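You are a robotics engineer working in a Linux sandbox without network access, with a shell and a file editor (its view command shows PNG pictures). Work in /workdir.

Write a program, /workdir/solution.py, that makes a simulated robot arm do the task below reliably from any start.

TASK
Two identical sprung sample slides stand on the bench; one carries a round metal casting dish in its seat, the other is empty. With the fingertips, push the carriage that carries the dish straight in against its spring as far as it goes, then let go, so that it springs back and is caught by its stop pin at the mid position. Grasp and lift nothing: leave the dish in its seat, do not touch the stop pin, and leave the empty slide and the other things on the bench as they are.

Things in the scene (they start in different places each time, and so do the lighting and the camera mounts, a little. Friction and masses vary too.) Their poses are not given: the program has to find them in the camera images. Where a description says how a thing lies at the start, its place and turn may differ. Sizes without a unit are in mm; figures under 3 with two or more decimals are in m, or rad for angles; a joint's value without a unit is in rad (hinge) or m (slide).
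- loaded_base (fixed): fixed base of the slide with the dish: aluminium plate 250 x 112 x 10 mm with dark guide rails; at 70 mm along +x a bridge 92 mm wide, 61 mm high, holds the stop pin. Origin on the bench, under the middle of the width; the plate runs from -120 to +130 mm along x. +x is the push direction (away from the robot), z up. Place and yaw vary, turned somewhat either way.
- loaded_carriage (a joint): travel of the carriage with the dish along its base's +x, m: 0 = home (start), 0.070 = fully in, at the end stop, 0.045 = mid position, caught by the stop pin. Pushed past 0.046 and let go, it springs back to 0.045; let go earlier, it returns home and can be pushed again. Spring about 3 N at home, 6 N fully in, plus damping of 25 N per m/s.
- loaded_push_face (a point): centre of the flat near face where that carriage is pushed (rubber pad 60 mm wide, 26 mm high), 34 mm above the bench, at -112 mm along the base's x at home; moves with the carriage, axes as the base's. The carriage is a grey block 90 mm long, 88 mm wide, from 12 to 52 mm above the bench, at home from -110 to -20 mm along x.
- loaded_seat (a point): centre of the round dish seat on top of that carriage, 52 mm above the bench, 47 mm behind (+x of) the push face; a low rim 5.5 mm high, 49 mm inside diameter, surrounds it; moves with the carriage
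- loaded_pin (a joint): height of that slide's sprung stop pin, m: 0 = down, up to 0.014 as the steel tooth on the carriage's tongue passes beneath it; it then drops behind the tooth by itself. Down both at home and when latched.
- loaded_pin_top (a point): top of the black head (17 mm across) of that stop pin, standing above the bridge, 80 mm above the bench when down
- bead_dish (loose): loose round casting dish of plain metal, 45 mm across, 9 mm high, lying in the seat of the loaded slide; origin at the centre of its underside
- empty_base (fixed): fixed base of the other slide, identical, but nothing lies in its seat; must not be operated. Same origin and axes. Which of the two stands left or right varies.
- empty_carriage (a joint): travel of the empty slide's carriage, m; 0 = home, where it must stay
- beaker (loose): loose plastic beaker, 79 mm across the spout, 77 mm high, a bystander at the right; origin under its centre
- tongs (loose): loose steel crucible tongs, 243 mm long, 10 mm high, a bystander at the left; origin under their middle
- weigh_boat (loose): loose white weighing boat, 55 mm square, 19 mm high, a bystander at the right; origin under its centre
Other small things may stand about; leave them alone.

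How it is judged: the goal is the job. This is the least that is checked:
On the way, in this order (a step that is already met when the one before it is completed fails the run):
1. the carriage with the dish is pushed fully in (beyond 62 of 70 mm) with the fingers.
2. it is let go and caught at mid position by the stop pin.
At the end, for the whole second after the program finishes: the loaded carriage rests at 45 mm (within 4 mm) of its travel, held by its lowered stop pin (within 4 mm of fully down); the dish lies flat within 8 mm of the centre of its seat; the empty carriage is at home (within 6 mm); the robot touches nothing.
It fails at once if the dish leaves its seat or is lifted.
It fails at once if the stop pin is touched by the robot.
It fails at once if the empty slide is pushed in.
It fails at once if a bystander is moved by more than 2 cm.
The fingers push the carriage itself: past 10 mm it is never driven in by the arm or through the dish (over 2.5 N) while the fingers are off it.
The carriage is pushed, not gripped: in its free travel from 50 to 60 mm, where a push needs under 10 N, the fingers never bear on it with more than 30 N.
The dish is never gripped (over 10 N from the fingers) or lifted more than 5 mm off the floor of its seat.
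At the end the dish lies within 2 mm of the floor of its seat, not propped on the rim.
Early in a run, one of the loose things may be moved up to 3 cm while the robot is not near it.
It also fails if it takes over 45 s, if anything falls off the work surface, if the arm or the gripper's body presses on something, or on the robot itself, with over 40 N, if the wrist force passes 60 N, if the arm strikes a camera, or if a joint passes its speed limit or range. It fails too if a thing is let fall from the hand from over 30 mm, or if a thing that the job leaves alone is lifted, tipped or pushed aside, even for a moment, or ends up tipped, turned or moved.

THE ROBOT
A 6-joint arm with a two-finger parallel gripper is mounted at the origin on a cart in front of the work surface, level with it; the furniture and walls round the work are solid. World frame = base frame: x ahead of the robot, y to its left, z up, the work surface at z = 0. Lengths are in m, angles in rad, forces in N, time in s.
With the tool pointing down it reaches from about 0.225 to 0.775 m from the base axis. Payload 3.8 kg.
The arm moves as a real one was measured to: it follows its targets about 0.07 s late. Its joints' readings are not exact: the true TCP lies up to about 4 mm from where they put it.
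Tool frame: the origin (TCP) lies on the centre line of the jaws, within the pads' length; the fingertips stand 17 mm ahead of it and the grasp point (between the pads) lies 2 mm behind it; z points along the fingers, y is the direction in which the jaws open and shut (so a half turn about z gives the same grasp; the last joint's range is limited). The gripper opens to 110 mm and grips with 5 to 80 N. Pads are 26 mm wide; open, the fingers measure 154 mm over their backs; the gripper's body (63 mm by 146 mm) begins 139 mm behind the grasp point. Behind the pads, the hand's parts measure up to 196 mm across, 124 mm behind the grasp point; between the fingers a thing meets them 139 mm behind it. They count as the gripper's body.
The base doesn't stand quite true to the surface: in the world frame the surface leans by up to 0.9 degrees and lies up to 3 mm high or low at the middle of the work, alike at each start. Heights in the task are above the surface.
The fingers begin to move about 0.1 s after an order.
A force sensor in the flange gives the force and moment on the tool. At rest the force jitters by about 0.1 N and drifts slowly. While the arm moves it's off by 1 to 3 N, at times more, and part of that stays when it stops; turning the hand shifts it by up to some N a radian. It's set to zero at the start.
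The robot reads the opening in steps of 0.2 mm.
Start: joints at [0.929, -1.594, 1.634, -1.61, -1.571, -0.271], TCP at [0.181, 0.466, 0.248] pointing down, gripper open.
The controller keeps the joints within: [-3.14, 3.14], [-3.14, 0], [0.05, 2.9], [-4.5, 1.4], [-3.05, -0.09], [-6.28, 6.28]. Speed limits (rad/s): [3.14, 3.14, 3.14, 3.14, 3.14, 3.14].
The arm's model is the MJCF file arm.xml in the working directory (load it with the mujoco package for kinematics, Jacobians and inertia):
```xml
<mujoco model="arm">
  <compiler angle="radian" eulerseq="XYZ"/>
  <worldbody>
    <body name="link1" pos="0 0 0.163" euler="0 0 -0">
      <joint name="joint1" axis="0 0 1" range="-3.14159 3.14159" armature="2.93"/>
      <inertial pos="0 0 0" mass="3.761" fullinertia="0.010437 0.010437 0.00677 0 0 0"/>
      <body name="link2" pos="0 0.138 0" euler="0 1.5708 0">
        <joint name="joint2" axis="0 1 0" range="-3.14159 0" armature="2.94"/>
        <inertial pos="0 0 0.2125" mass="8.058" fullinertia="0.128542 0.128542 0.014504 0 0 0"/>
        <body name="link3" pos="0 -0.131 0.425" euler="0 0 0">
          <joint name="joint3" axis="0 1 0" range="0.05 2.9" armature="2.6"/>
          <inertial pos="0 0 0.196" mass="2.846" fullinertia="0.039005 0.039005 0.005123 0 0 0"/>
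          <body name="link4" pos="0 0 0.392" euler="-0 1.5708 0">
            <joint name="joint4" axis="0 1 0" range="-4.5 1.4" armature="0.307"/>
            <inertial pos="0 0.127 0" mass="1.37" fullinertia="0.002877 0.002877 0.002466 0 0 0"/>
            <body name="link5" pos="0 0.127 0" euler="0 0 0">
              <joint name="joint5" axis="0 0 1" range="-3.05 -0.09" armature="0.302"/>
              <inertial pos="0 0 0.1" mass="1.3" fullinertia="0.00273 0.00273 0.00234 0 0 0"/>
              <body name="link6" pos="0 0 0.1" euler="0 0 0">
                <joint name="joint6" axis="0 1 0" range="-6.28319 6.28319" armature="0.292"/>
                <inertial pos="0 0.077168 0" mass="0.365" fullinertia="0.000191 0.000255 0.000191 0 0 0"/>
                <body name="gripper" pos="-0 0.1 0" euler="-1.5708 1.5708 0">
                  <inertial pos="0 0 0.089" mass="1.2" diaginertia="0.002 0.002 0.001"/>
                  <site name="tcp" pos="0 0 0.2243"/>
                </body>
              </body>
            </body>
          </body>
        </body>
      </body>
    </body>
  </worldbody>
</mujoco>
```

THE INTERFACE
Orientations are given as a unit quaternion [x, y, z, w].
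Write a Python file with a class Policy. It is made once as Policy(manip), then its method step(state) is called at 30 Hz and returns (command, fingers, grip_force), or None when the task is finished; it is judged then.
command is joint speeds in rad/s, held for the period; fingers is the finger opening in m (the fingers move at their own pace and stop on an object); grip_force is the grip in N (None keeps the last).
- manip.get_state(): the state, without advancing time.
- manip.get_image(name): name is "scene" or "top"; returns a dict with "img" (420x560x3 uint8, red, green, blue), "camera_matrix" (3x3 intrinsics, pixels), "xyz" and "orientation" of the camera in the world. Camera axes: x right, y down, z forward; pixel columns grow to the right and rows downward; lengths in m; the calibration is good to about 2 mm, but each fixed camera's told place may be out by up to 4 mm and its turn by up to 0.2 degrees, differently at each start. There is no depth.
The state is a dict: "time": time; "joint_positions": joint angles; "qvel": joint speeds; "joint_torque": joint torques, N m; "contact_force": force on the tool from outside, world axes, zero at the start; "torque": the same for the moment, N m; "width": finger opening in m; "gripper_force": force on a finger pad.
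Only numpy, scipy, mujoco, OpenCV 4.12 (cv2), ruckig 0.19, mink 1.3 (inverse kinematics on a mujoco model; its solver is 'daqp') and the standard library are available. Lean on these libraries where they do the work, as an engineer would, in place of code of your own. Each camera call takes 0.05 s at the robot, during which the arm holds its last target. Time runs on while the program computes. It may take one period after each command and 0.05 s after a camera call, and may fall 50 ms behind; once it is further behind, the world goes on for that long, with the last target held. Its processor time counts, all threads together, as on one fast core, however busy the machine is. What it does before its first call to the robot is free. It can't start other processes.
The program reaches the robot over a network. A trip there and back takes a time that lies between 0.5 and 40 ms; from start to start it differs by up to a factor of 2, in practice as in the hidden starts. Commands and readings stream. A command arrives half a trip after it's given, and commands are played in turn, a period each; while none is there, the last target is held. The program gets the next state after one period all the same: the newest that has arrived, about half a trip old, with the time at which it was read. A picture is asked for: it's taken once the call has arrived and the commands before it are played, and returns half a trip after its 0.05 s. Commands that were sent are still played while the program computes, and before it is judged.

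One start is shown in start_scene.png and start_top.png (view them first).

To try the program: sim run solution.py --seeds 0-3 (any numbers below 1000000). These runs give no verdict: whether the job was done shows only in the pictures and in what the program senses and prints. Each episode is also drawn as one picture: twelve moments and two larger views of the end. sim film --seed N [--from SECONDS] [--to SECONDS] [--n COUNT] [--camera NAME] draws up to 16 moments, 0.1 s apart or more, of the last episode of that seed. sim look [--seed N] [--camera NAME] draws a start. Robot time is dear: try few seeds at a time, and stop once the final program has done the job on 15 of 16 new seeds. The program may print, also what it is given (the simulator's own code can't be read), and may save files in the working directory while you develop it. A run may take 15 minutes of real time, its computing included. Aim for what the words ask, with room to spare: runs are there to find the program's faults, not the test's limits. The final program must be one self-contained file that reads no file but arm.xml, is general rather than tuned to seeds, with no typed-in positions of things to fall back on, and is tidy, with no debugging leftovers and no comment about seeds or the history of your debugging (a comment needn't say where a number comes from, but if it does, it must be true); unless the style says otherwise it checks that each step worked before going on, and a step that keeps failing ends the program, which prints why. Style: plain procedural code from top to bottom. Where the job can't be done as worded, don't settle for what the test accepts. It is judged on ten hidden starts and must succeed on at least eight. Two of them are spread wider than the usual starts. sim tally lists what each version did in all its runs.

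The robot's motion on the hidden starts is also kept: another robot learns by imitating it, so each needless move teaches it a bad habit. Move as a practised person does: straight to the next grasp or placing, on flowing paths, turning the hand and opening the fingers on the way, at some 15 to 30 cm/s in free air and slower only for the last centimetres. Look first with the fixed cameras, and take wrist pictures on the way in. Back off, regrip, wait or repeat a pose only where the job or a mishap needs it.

View /workdir/start_scene.png

View /workdir/start_top.png

```bash
cd /workdir; ls -la; cat arm.xml | head -5; sim --help; sim run --help; sim look --help; sim film --help; nproc
```

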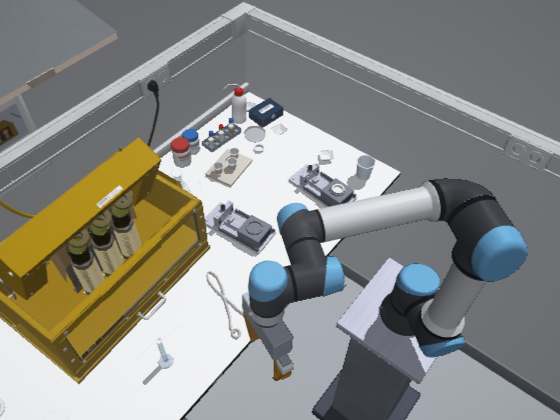

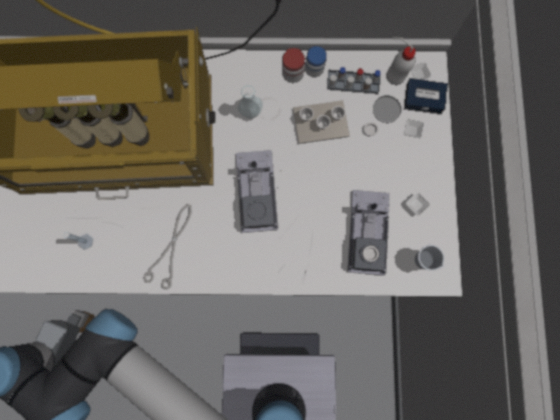

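```text
total 580
drwxr-xr-x  3 agent agent   4096 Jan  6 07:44 .
drwxr-xr-x 23 root  root    4096 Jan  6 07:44 ..
-rw-r--r--  1 agent agent   1907 Jan  1  1970 arm.xml
drwxr-xr-x  2 agent agent   4096 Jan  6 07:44 pics
-rw-r--r--  1 agent agent 260955 Jan  1  1970 start_scene.png
-rw-r--r--  1 agent agent 312052 Jan  1  1970 start_top.png
<mujoco model="arm">
  <compiler angle="radian" eulerseq="XYZ"/>
  <worldbody>
    <body name="link1" pos="0 0 0.163" euler="0 0 -0">
      <joint name="joint1" axis="0 0 1" range="-3.14159 3.14159" armature="2.93"/>
usage: sim [-h] {run,look,film,tally} ...

positional arguments:
  {run,look,film,tally}

options:
  -h, --help            show this help message and exit
usage: sim run [-h] [--seeds SEEDS] [--film] program

positional arguments:
  program

options:
  -h, --help     show this help message and exit
  --seeds SEEDS
  --film
usage: sim look [-h] [--seed SEED] [--camera CAMERA]

options:
  -h, --help       show this help message and exit
  --seed SEED
  --camera CAMERA
usage: sim film [-h] [--seed SEED] [--from START] [--to STOP] [--n N]
                [--camera CAMERA]

options:
  -h, --help       show this help message and exit
  --seed SEED
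  --from START
  --to STOP
  --n N
  --camera CAMERA
4
```

```bash
cd /workdir; mkdir -p dev; cat > dev/cap.py <<'E'
import numpy as np, pickle, time, os
class Policy:
    def __init__(s,m): s.m=m
    def step(s,st):
        d={n:[s.m.get_image(n) for _ in range(2)] for n in ("top","scene")}
        d['st']=st
        pickle.dump(d,open(f"dev/cap_{time.time():.3f}.pkl","wb"))
        for n in ("top","scene"): print(n,d[n][0]['xyz'],d[n][0]['orientation'],d[n][0]['camera_matrix'].ravel())
        print(st)
        return None
E
time sim run dev/cap.py --seeds 0-3; ls dev pics; sim look --seed 1 --camera top
```

```text
seed 0: ran (1.5 s)
  peaks (forces smoothed over 0.04 s; joint_speed as a share of its limit): {'wrist_N': 0.04, 'joint_speed': 0.0}
  printed:
    top [0.30337882 0.01352117 1.43545537] [ 0.7057973  -0.70245323  0.06735602 -0.06223177] [480.76504796   0.         279.26847598   0.         480.76504796
     211.31927894   0.           0.           1.        ]
    scene [-0.15460637  0.87833864  1.47344012] [-0.29354342  0.8962366  -0.31498292  0.10666762] [524.90568489   0.         275.05289624   0.         524.90568489
     209.40840438   0.           0.           1.        ]
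    {'time': 0.0, 'joint_positions': array([ 0.92868 , -1.594308,  1.633836, -1.610292, -1.5708  , -0.271344]), 'qvel': array([ 0.00141418, -0.00072323, -0.00320629, -0.00041797, -0.00222027,
           -0.00024248]), 'joint_torque': array([-2.53186407e-01, -2.30390514e+01, -2.46119461e+01, -2.85293902e+00,
           -2.02343354e-02,  2.13107490e-03]), 'contact_force': array([0., 0., 0.]), 'torque': array([-5.56790820e-05, -7.83422472e-04,  4.73900401e-04]), 'gripper_force': 0.0, 'width': 0.110514}
seed 1: ran (1.5 s)
  peaks (forces smoothed over 0.04 s; joint_speed as a share of its limit): {'wrist_N': 0.04, 'joint_speed': 0.0}
  printed:
    top [0.3056025  0.00206065 1.43259887] [-0.69835728  0.71124555 -0.06050094  0.05259765] [480.76504796   0.         279.26847598   0.         480.76504796
     211.31927894   0.           0.           1.        ]
    scene [-0.13925993  0.89616253  1.4777929 ] [-0.31521374  0.88862547 -0.31514563  0.10801997] [524.90568489   0.         275.05289624   0.         524.90568489
     209.40840438   0.           0.           1.        ]
    {'time': 0.0, 'joint_positions': array([ 0.928704, -1.594284,  1.6338  , -1.610316, -1.5708  , -0.271284]), 'qvel': array([-0.00030134,  0.00048609, -0.0028404 ,  0.00051126,  0.00255346,
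            0.0019221 ]), 'joint_torque': array([-2.52043841e-01, -2.30459605e+01, -2.46093383e+01, -2.85215656e+00,
           -1.44120744e-02,  4.93004862e-03]), 'contact_force': array([0., 0., 0.]), 'torque': array([0.00908031, 0.00605319, 0.00342156]), 'gripper_force': 0.0, 'width': 0.110514}
seed 2: ran (1.51 s)
  peaks (forces smoothed over 0.04 s; joint_speed as a share of its limit): {'wrist_N': 0.04, 'joint_speed': 0.0}
  printed:
    top [ 0.29036371 -0.00436847  1.45940659] [-0.69405211  0.7144115  -0.06299699  0.06276353] [480.76504796   0.         279.26847598   0.         480.76504796
     211.31927894   0.           0.           1.        ]
    scene [-0.15853422  0.87648234  1.48406111] [-0.31343387  0.88951589 -0.31548027  0.10484695] [524.90568489   0.         275.05289624   0.         524.90568489
     209.40840438   0.           0.           1.        ]
    {'time': 0.0, 'joint_positions': array([ 0.928728, -1.594284,  1.633812, -1.610292, -1.570812, -0.271272]), 'qvel': array([-0.0006107 , -0.00106278,  0.00085559,  0.00150958,  0.00135142,
           -0.00206661]), 'joint_torque': array([-2.53167479e-01, -2.30506049e+01, -2.46121520e+01, -2.85304406e+00,
           -1.97562497e-02, -3.77178267e-03]), 'contact_force': array([0., 0., 0.]), 'torque': array([-0.00013939,  0.00131917,  0.00099478]), 'gripper_force': 0.0, 'width': 0.110514}
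seed 3: ran (1.5 s)
  peaks (forces smoothed over 0.04 s; joint_speed as a share of its limit): {'wrist_N': 0.04, 'joint_speed': 0.0}
  printed:
    top [ 0.3058038  -0.0049437   1.45460798] [-0.70024417  0.70902722 -0.05909662  0.05870348] [480.76504796   0.         279.26847598   0.         480.76504796
     211.31927894   0.           0.           1.        ]
    scene [-0.14959524  0.88772785  1.48804091] [-0.32400956  0.88570484 -0.31652941  0.10175399] [524.90568489   0.         275.05289624   0.         524.90568489
     209.40840438   0.           0.           1.        ]
    {'time': 0.0, 'joint_positions': array([ 0.928716, -1.594296,  1.6338  , -1.610304, -1.570764, -0.271296]), 'qvel': array([-0.00101924,  0.00128827, -0.00045049,  0.0020034 , -0.00064184,
           -0.00148403]), 'joint_torque': array([-2.57577318e-01, -2.30584079e+01, -2.46133390e+01, -2.84713294e+00,
           -1.72699432e-02, -7.32043705e-04]), 'contact_force': array([0., 0., 0.]), 'torque': array([-0.00714843,  0.00111964,  0.00544942]), 'gripper_force': 0.0, 'width': 0.110514}
4 run
dev:
cap.py
cap_1799221566.881.pkl
cap_1799221567.055.pkl
cap_1799221567.205.pkl
cap_1799221567.320.pkl

pics:
picture: /workdir/pics/look_1.png

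real	0m8.874s
user	0m0.035s
sys	0m0.003s
```

```bash
cd /workdir; sim run dev/cap.py --seeds 4-11 | grep -E "^seed"; cat > dev/ortho.py <<'E'
import numpy as np, pickle, glob, cv2
from scipy.spatial.transform import Rotation as R
fs=sorted(glob.glob('dev/cap_*.pkl'))
D=[pickle.load(open(f,'rb')) for f in fs]
def proj(c,P):
    q=(P-c['xyz'])@R.from_quat(c['orientation']).as_matrix()
    q=q@np.asarray(c['camera_matrix']).T
    return q[...,:2]/q[...,2:]
if __name__=='__main__':
  for n in ('top','scene'):
    ims=[d[n][0]['img'][...,::-1] for d in D]
    cv2.imwrite(f'dev/all_{n}.png',np.vstack([np.hstack(ims[i:i+3]) for i in range(0,12,3)]))
  d=D[0]
  a=cv2.resize(d['top'][0]['img'][130:290,220:420,::-1],None,fx=7,fy=7,interpolation=cv2.INTER_CUBIC)
  cv2.imwrite('dev/z_top.png',a)
  a=cv2.resize(d['scene'][0]['img'][140:280,180:380,::-1],None,fx=7,fy=7,interpolation=cv2.INTER_CUBIC)
  cv2.imwrite('dev/z_scene.png',a)
  print(np.std(d['top'][0]['img'].astype(float)-d['top'][1]['img']),np.std(d['scene'][0]['img'].astype(float)-d['scene'][1]['img']))
E
python3 dev/ortho.py
```

View /workdir/dev/all_top.png

View /workdir/dev/all_scene.png

View /workdir/dev/z_top.png

View /workdir/dev/z_scene.png

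```text
seed 4: ran (1.5 s)
seed 5: ran (1.5 s)
seed 6: ran (1.5 s)
seed 7: ran (1.5 s)
seed 8: ran (1.51 s)
seed 9: ran (1.51 s)
seed 10: ran (1.5 s)
seed 11: ran (1.5 s)
1.8610059006608541 0.6123307687061765
```

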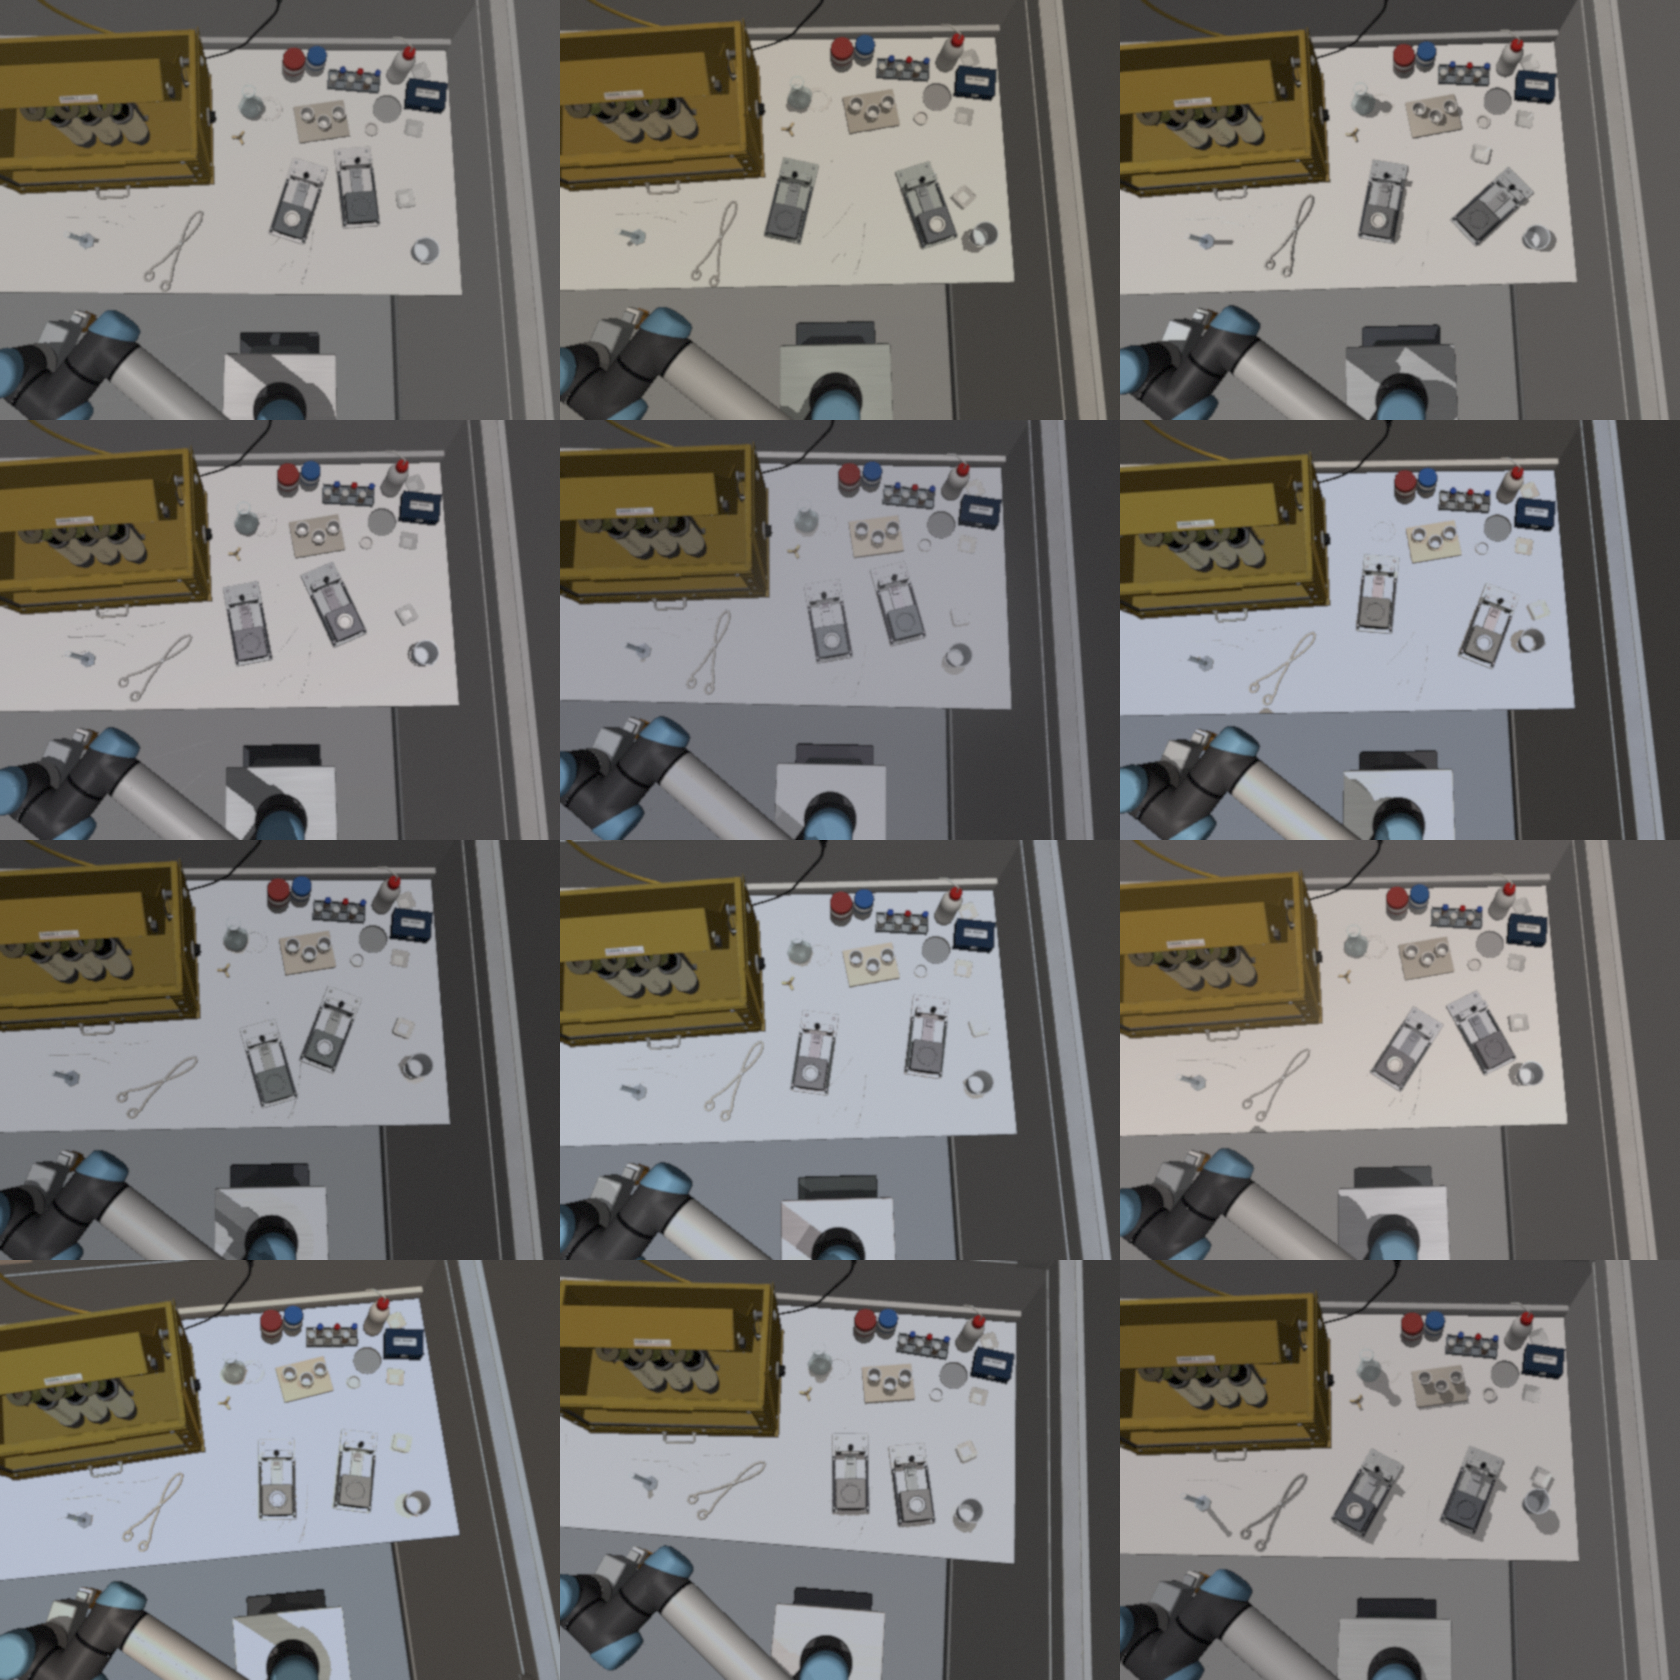

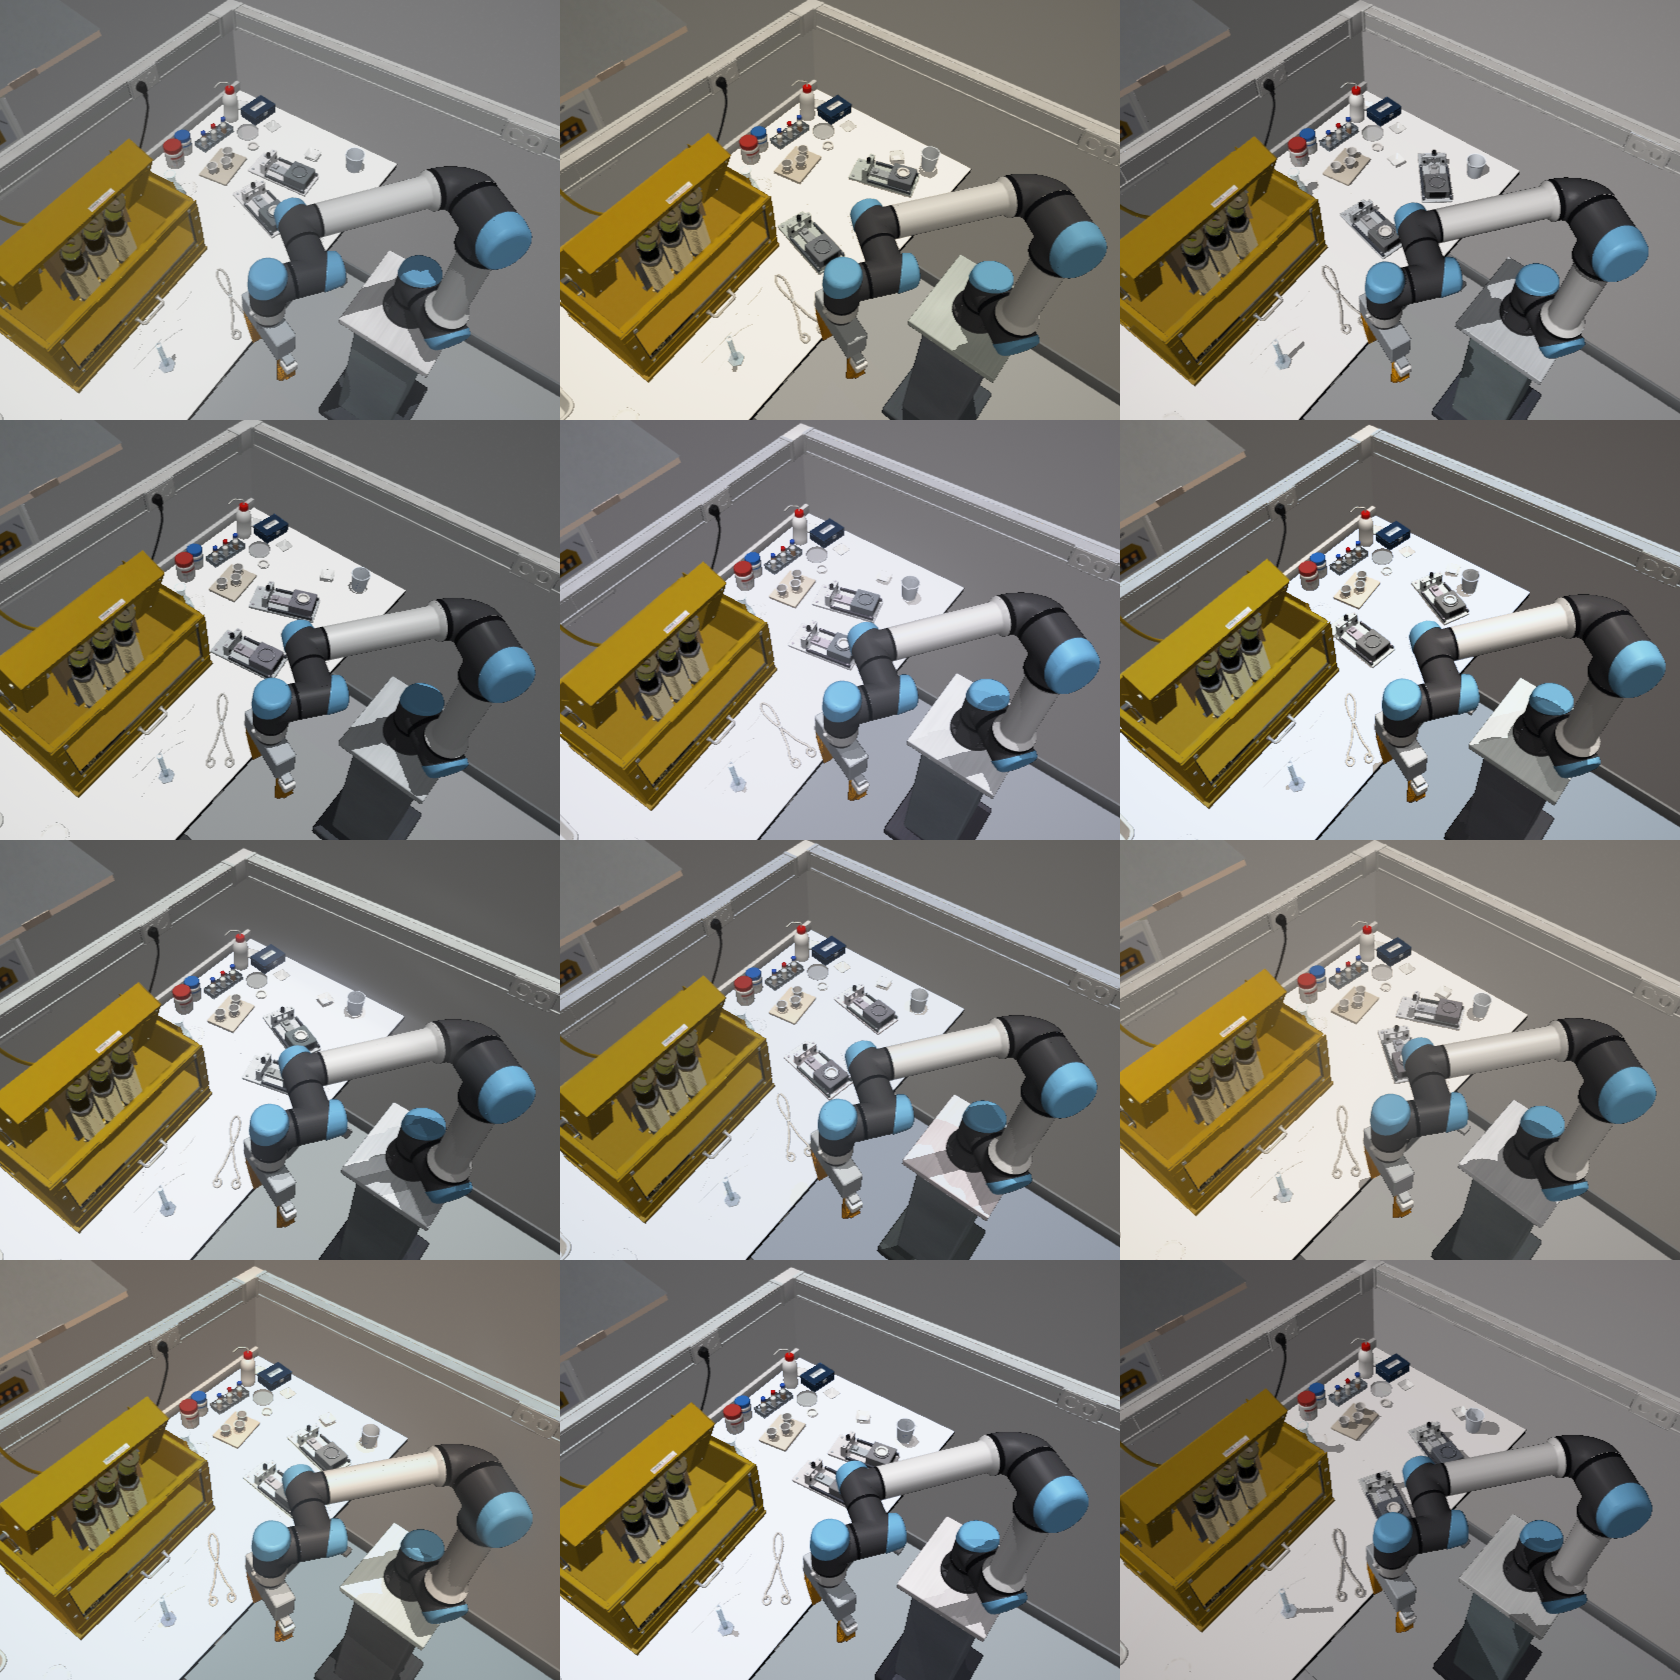

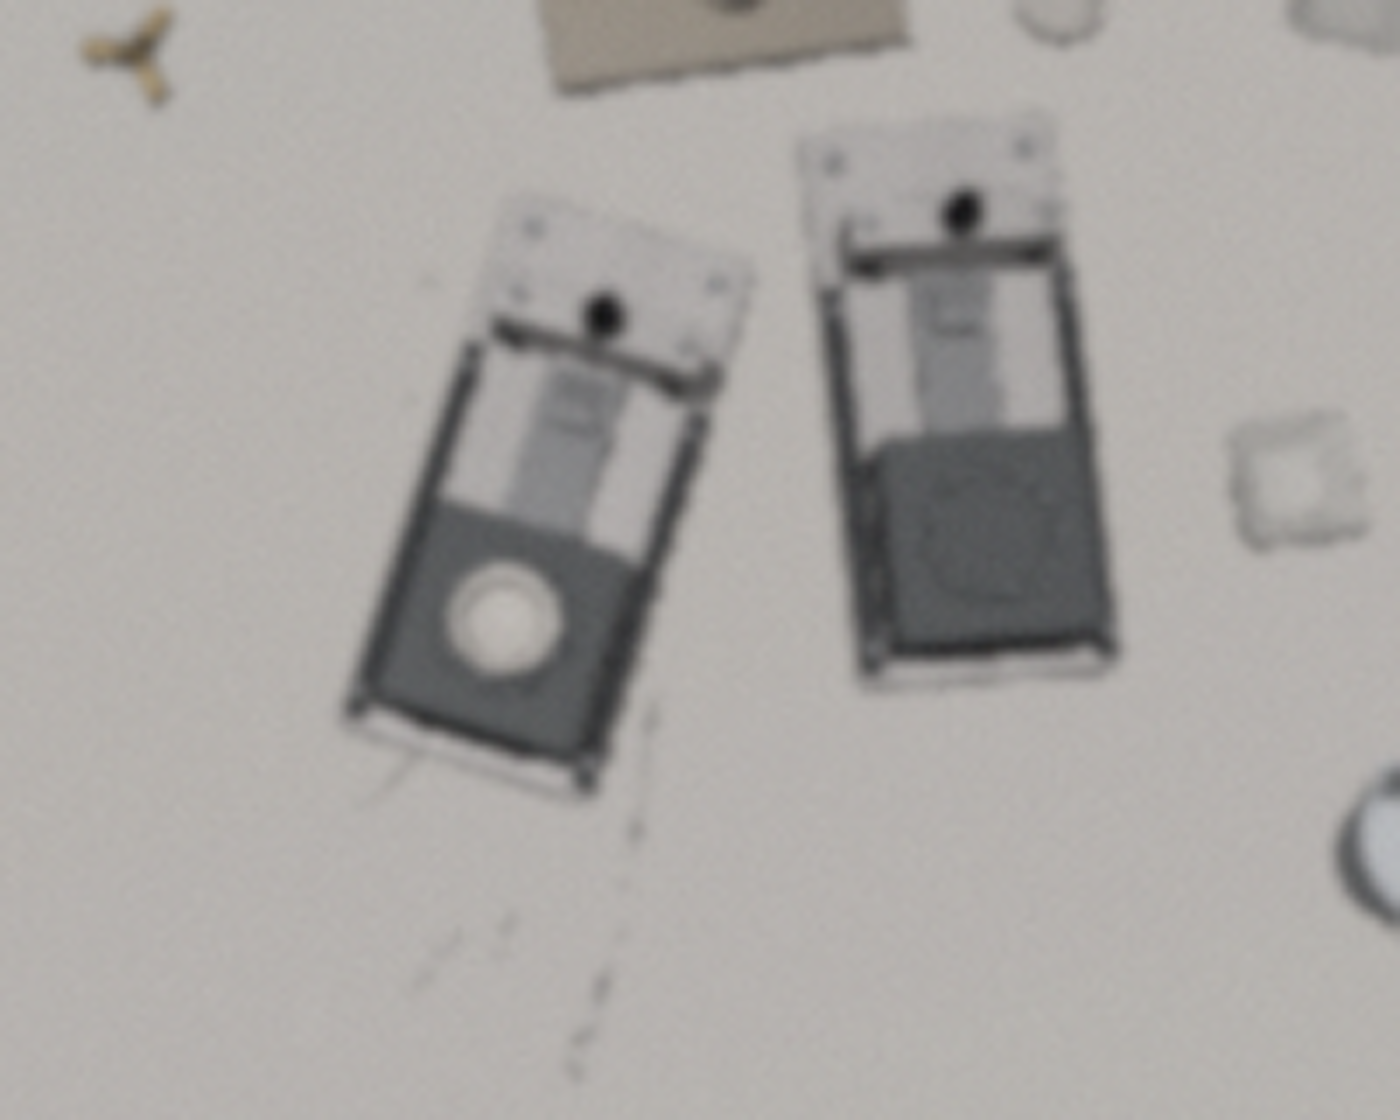

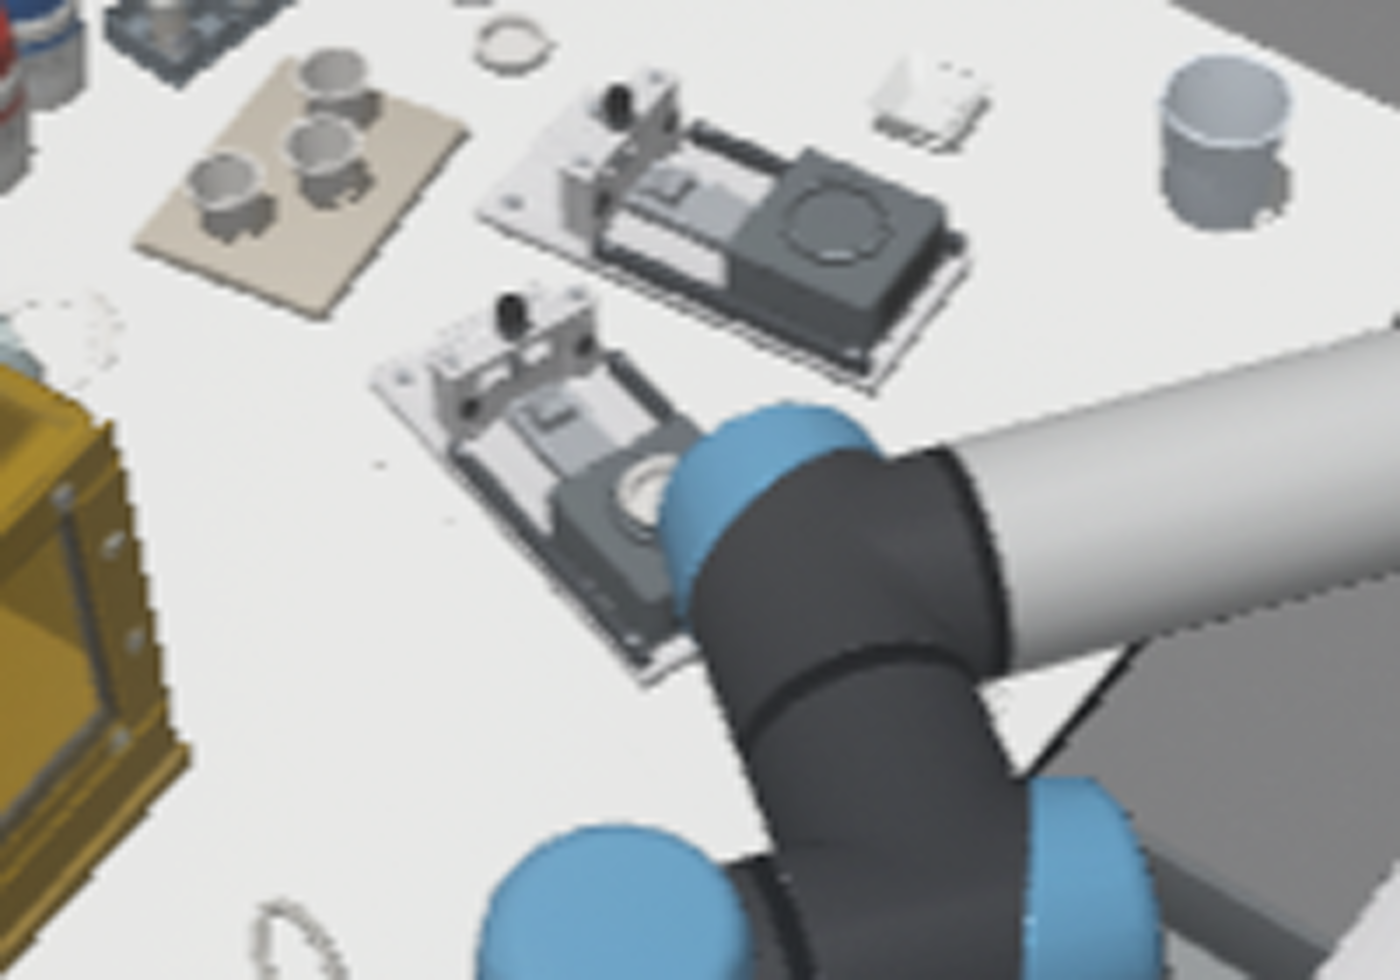

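```bash
cd /workdir; cat > dev/per.py <<'E'
import numpy as np, cv2, time, sys
from scipy.spatial.transform import Rotation
from scipy.optimize import least_squares
sys.path.insert(0,'dev')
from ortho import D, proj
def to_world(pose,P):
    x,y,a=pose[:3]; c,s=np.cos(a),np.sin(a)
    return np.asarray(P)@np.array([[c,s,0],[-s,c,0],[0,0,1]])+[x,y,0]
def sample(cam,img,P):
    uv=proj(cam,P).astype(np.float32)
    return cv2.remap(img,uv[...,0],uv[...,1],cv2.INTER_LINEAR,borderMode=cv2.BORDER_REPLICATE)
def grid(xs,ys,z):
    X,Y=np.meshgrid(xs,ys,indexing='ij'); return np.dstack([X,Y,np.full_like(X,z)])
RES=.004
def templ(a):
    g=np.arange(-34,35)*RES
    P=to_world((0,0,-a),grid(g,g,0)); x,y=P[...,0],np.abs(P[...,1])
    t=np.ones_like(x)
    t[(x>-.02)&(x<.055)&(y<.016)]=.7
    t[(x>-.118)&(x<.05)&(y>.044)&(y<.054)]=.3
    t[(x>-.115)&(x<-.02)&(y<.044)]=.45
    t[(x>.05)&(x<.058)&(y<.046)]=.5
    t[np.hypot(x-.074,y)<.009]=0
    m=(x>-.135)&(x<.11)&(y<.068)&(np.hypot(x+.065,y)>.027)
    return cv2.GaussianBlur(t.astype(np.float32),(0,0),1),m.astype(np.float32)
A=np.radians(np.arange(-80,81,5)); T=[templ(a) for a in A]
def coarse(cam):
    g=cv2.cvtColor(cam['img'],cv2.COLOR_RGB2GRAY).astype(np.float32)
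    xs=np.arange(.2,.92,RES); ys=np.arange(-.6,.5,RES)
    o=sample(cam,g,grid(xs,ys,.04))
    S=np.nan_to_num(np.array([cv2.matchTemplate(o,t,cv2.TM_CCOEFF_NORMED,mask=m) for t,m in T]))
    out=[]
    for k in range(3):
        a,i,j=np.unravel_index(S.argmax(),S.shape)
        out.append((xs[i+34],ys[j+34],A[a],S[a,i,j]))
        S[:,max(i-22,0):i+23,max(j-22,0):j+23]=-1
    return out
if __name__=='__main__':
    rows=[];P=[]
    for d in D:
        t=time.process_time(); c=coarse(d['top'][0]); print(np.round(c,3).tolist(),round(time.process_time()-t,2)); P.append(c[:2])
        for p in c[:2]:
            rows.append(sample(d['top'][0],d['top'][0]['img'],to_world(p,grid(np.arange(.15,-.15,-.001),np.arange(.08,-.08,-.001),.052))))
    np.save('dev/coarse.npy',P)
    cv2.imwrite('dev/crops.png',np.vstack([np.hstack(rows[i:i+8]) for i in range(0,24,8)])[...,::-1])
E
python3 dev/per.py
```

View /workdir/dev/crops.png

```text
[[0.6, -0.052, -0.262, 0.899], [0.644, -0.228, 0.087, 0.877], [0.552, 0.04, 1.396, 0.567]] 0.28
[[0.568, 0.128, -0.175, 0.801], [0.548, -0.272, 0.262, 0.785], [0.696, 0.084, -0.349, 0.571]] 0.27
[[0.556, -0.292, -0.873, 0.839], [0.584, 0.036, -0.175, 0.81], [0.56, -0.2, 0.698, 0.676]] 0.26
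[[0.576, 0.092, 0.175, 0.842], [0.628, -0.172, 0.349, 0.775], [0.584, -0.264, -1.309, 0.536]] 0.26
[[0.576, 0.02, 0.175, 0.833], [0.632, -0.192, 0.262, 0.803], [0.704, 0.184, -1.396, 0.558]] 0.27
[[0.68, 0.052, -0.087, 0.837], [0.572, -0.284, -0.436, 0.793], [0.536, -0.192, 1.222, 0.594]] 0.22
[[0.512, 0.004, 0.262, 0.919], [0.612, -0.188, -0.436, 0.85], [0.564, -0.096, 1.309, 0.58]] 0.21
[[0.572, 0.052, -0.175, 0.897], [0.612, -0.28, -0.175, 0.861], [0.564, -0.188, 1.309, 0.558]] 0.2
[[0.56, -0.052, -0.611, 0.894], [0.604, -0.276, 0.436, 0.844], [0.536, 0.04, 1.047, 0.672]] 0.21
[[0.54, -0.008, -0.087, 0.846], [0.544, -0.248, -0.262, 0.812], [0.7, 0.188, -1.396, 0.565]] 0.21
[[0.552, -0.024, 0.087, 0.786], [0.532, -0.212, 0.175, 0.771], [0.708, 0.188, -1.396, 0.569]] 0.21
[[0.516, -0.224, -0.436, 0.811], [0.5, 0.088, -0.436, 0.797], [0.472, -0.132, 1.222, 0.634]] 0.2
```

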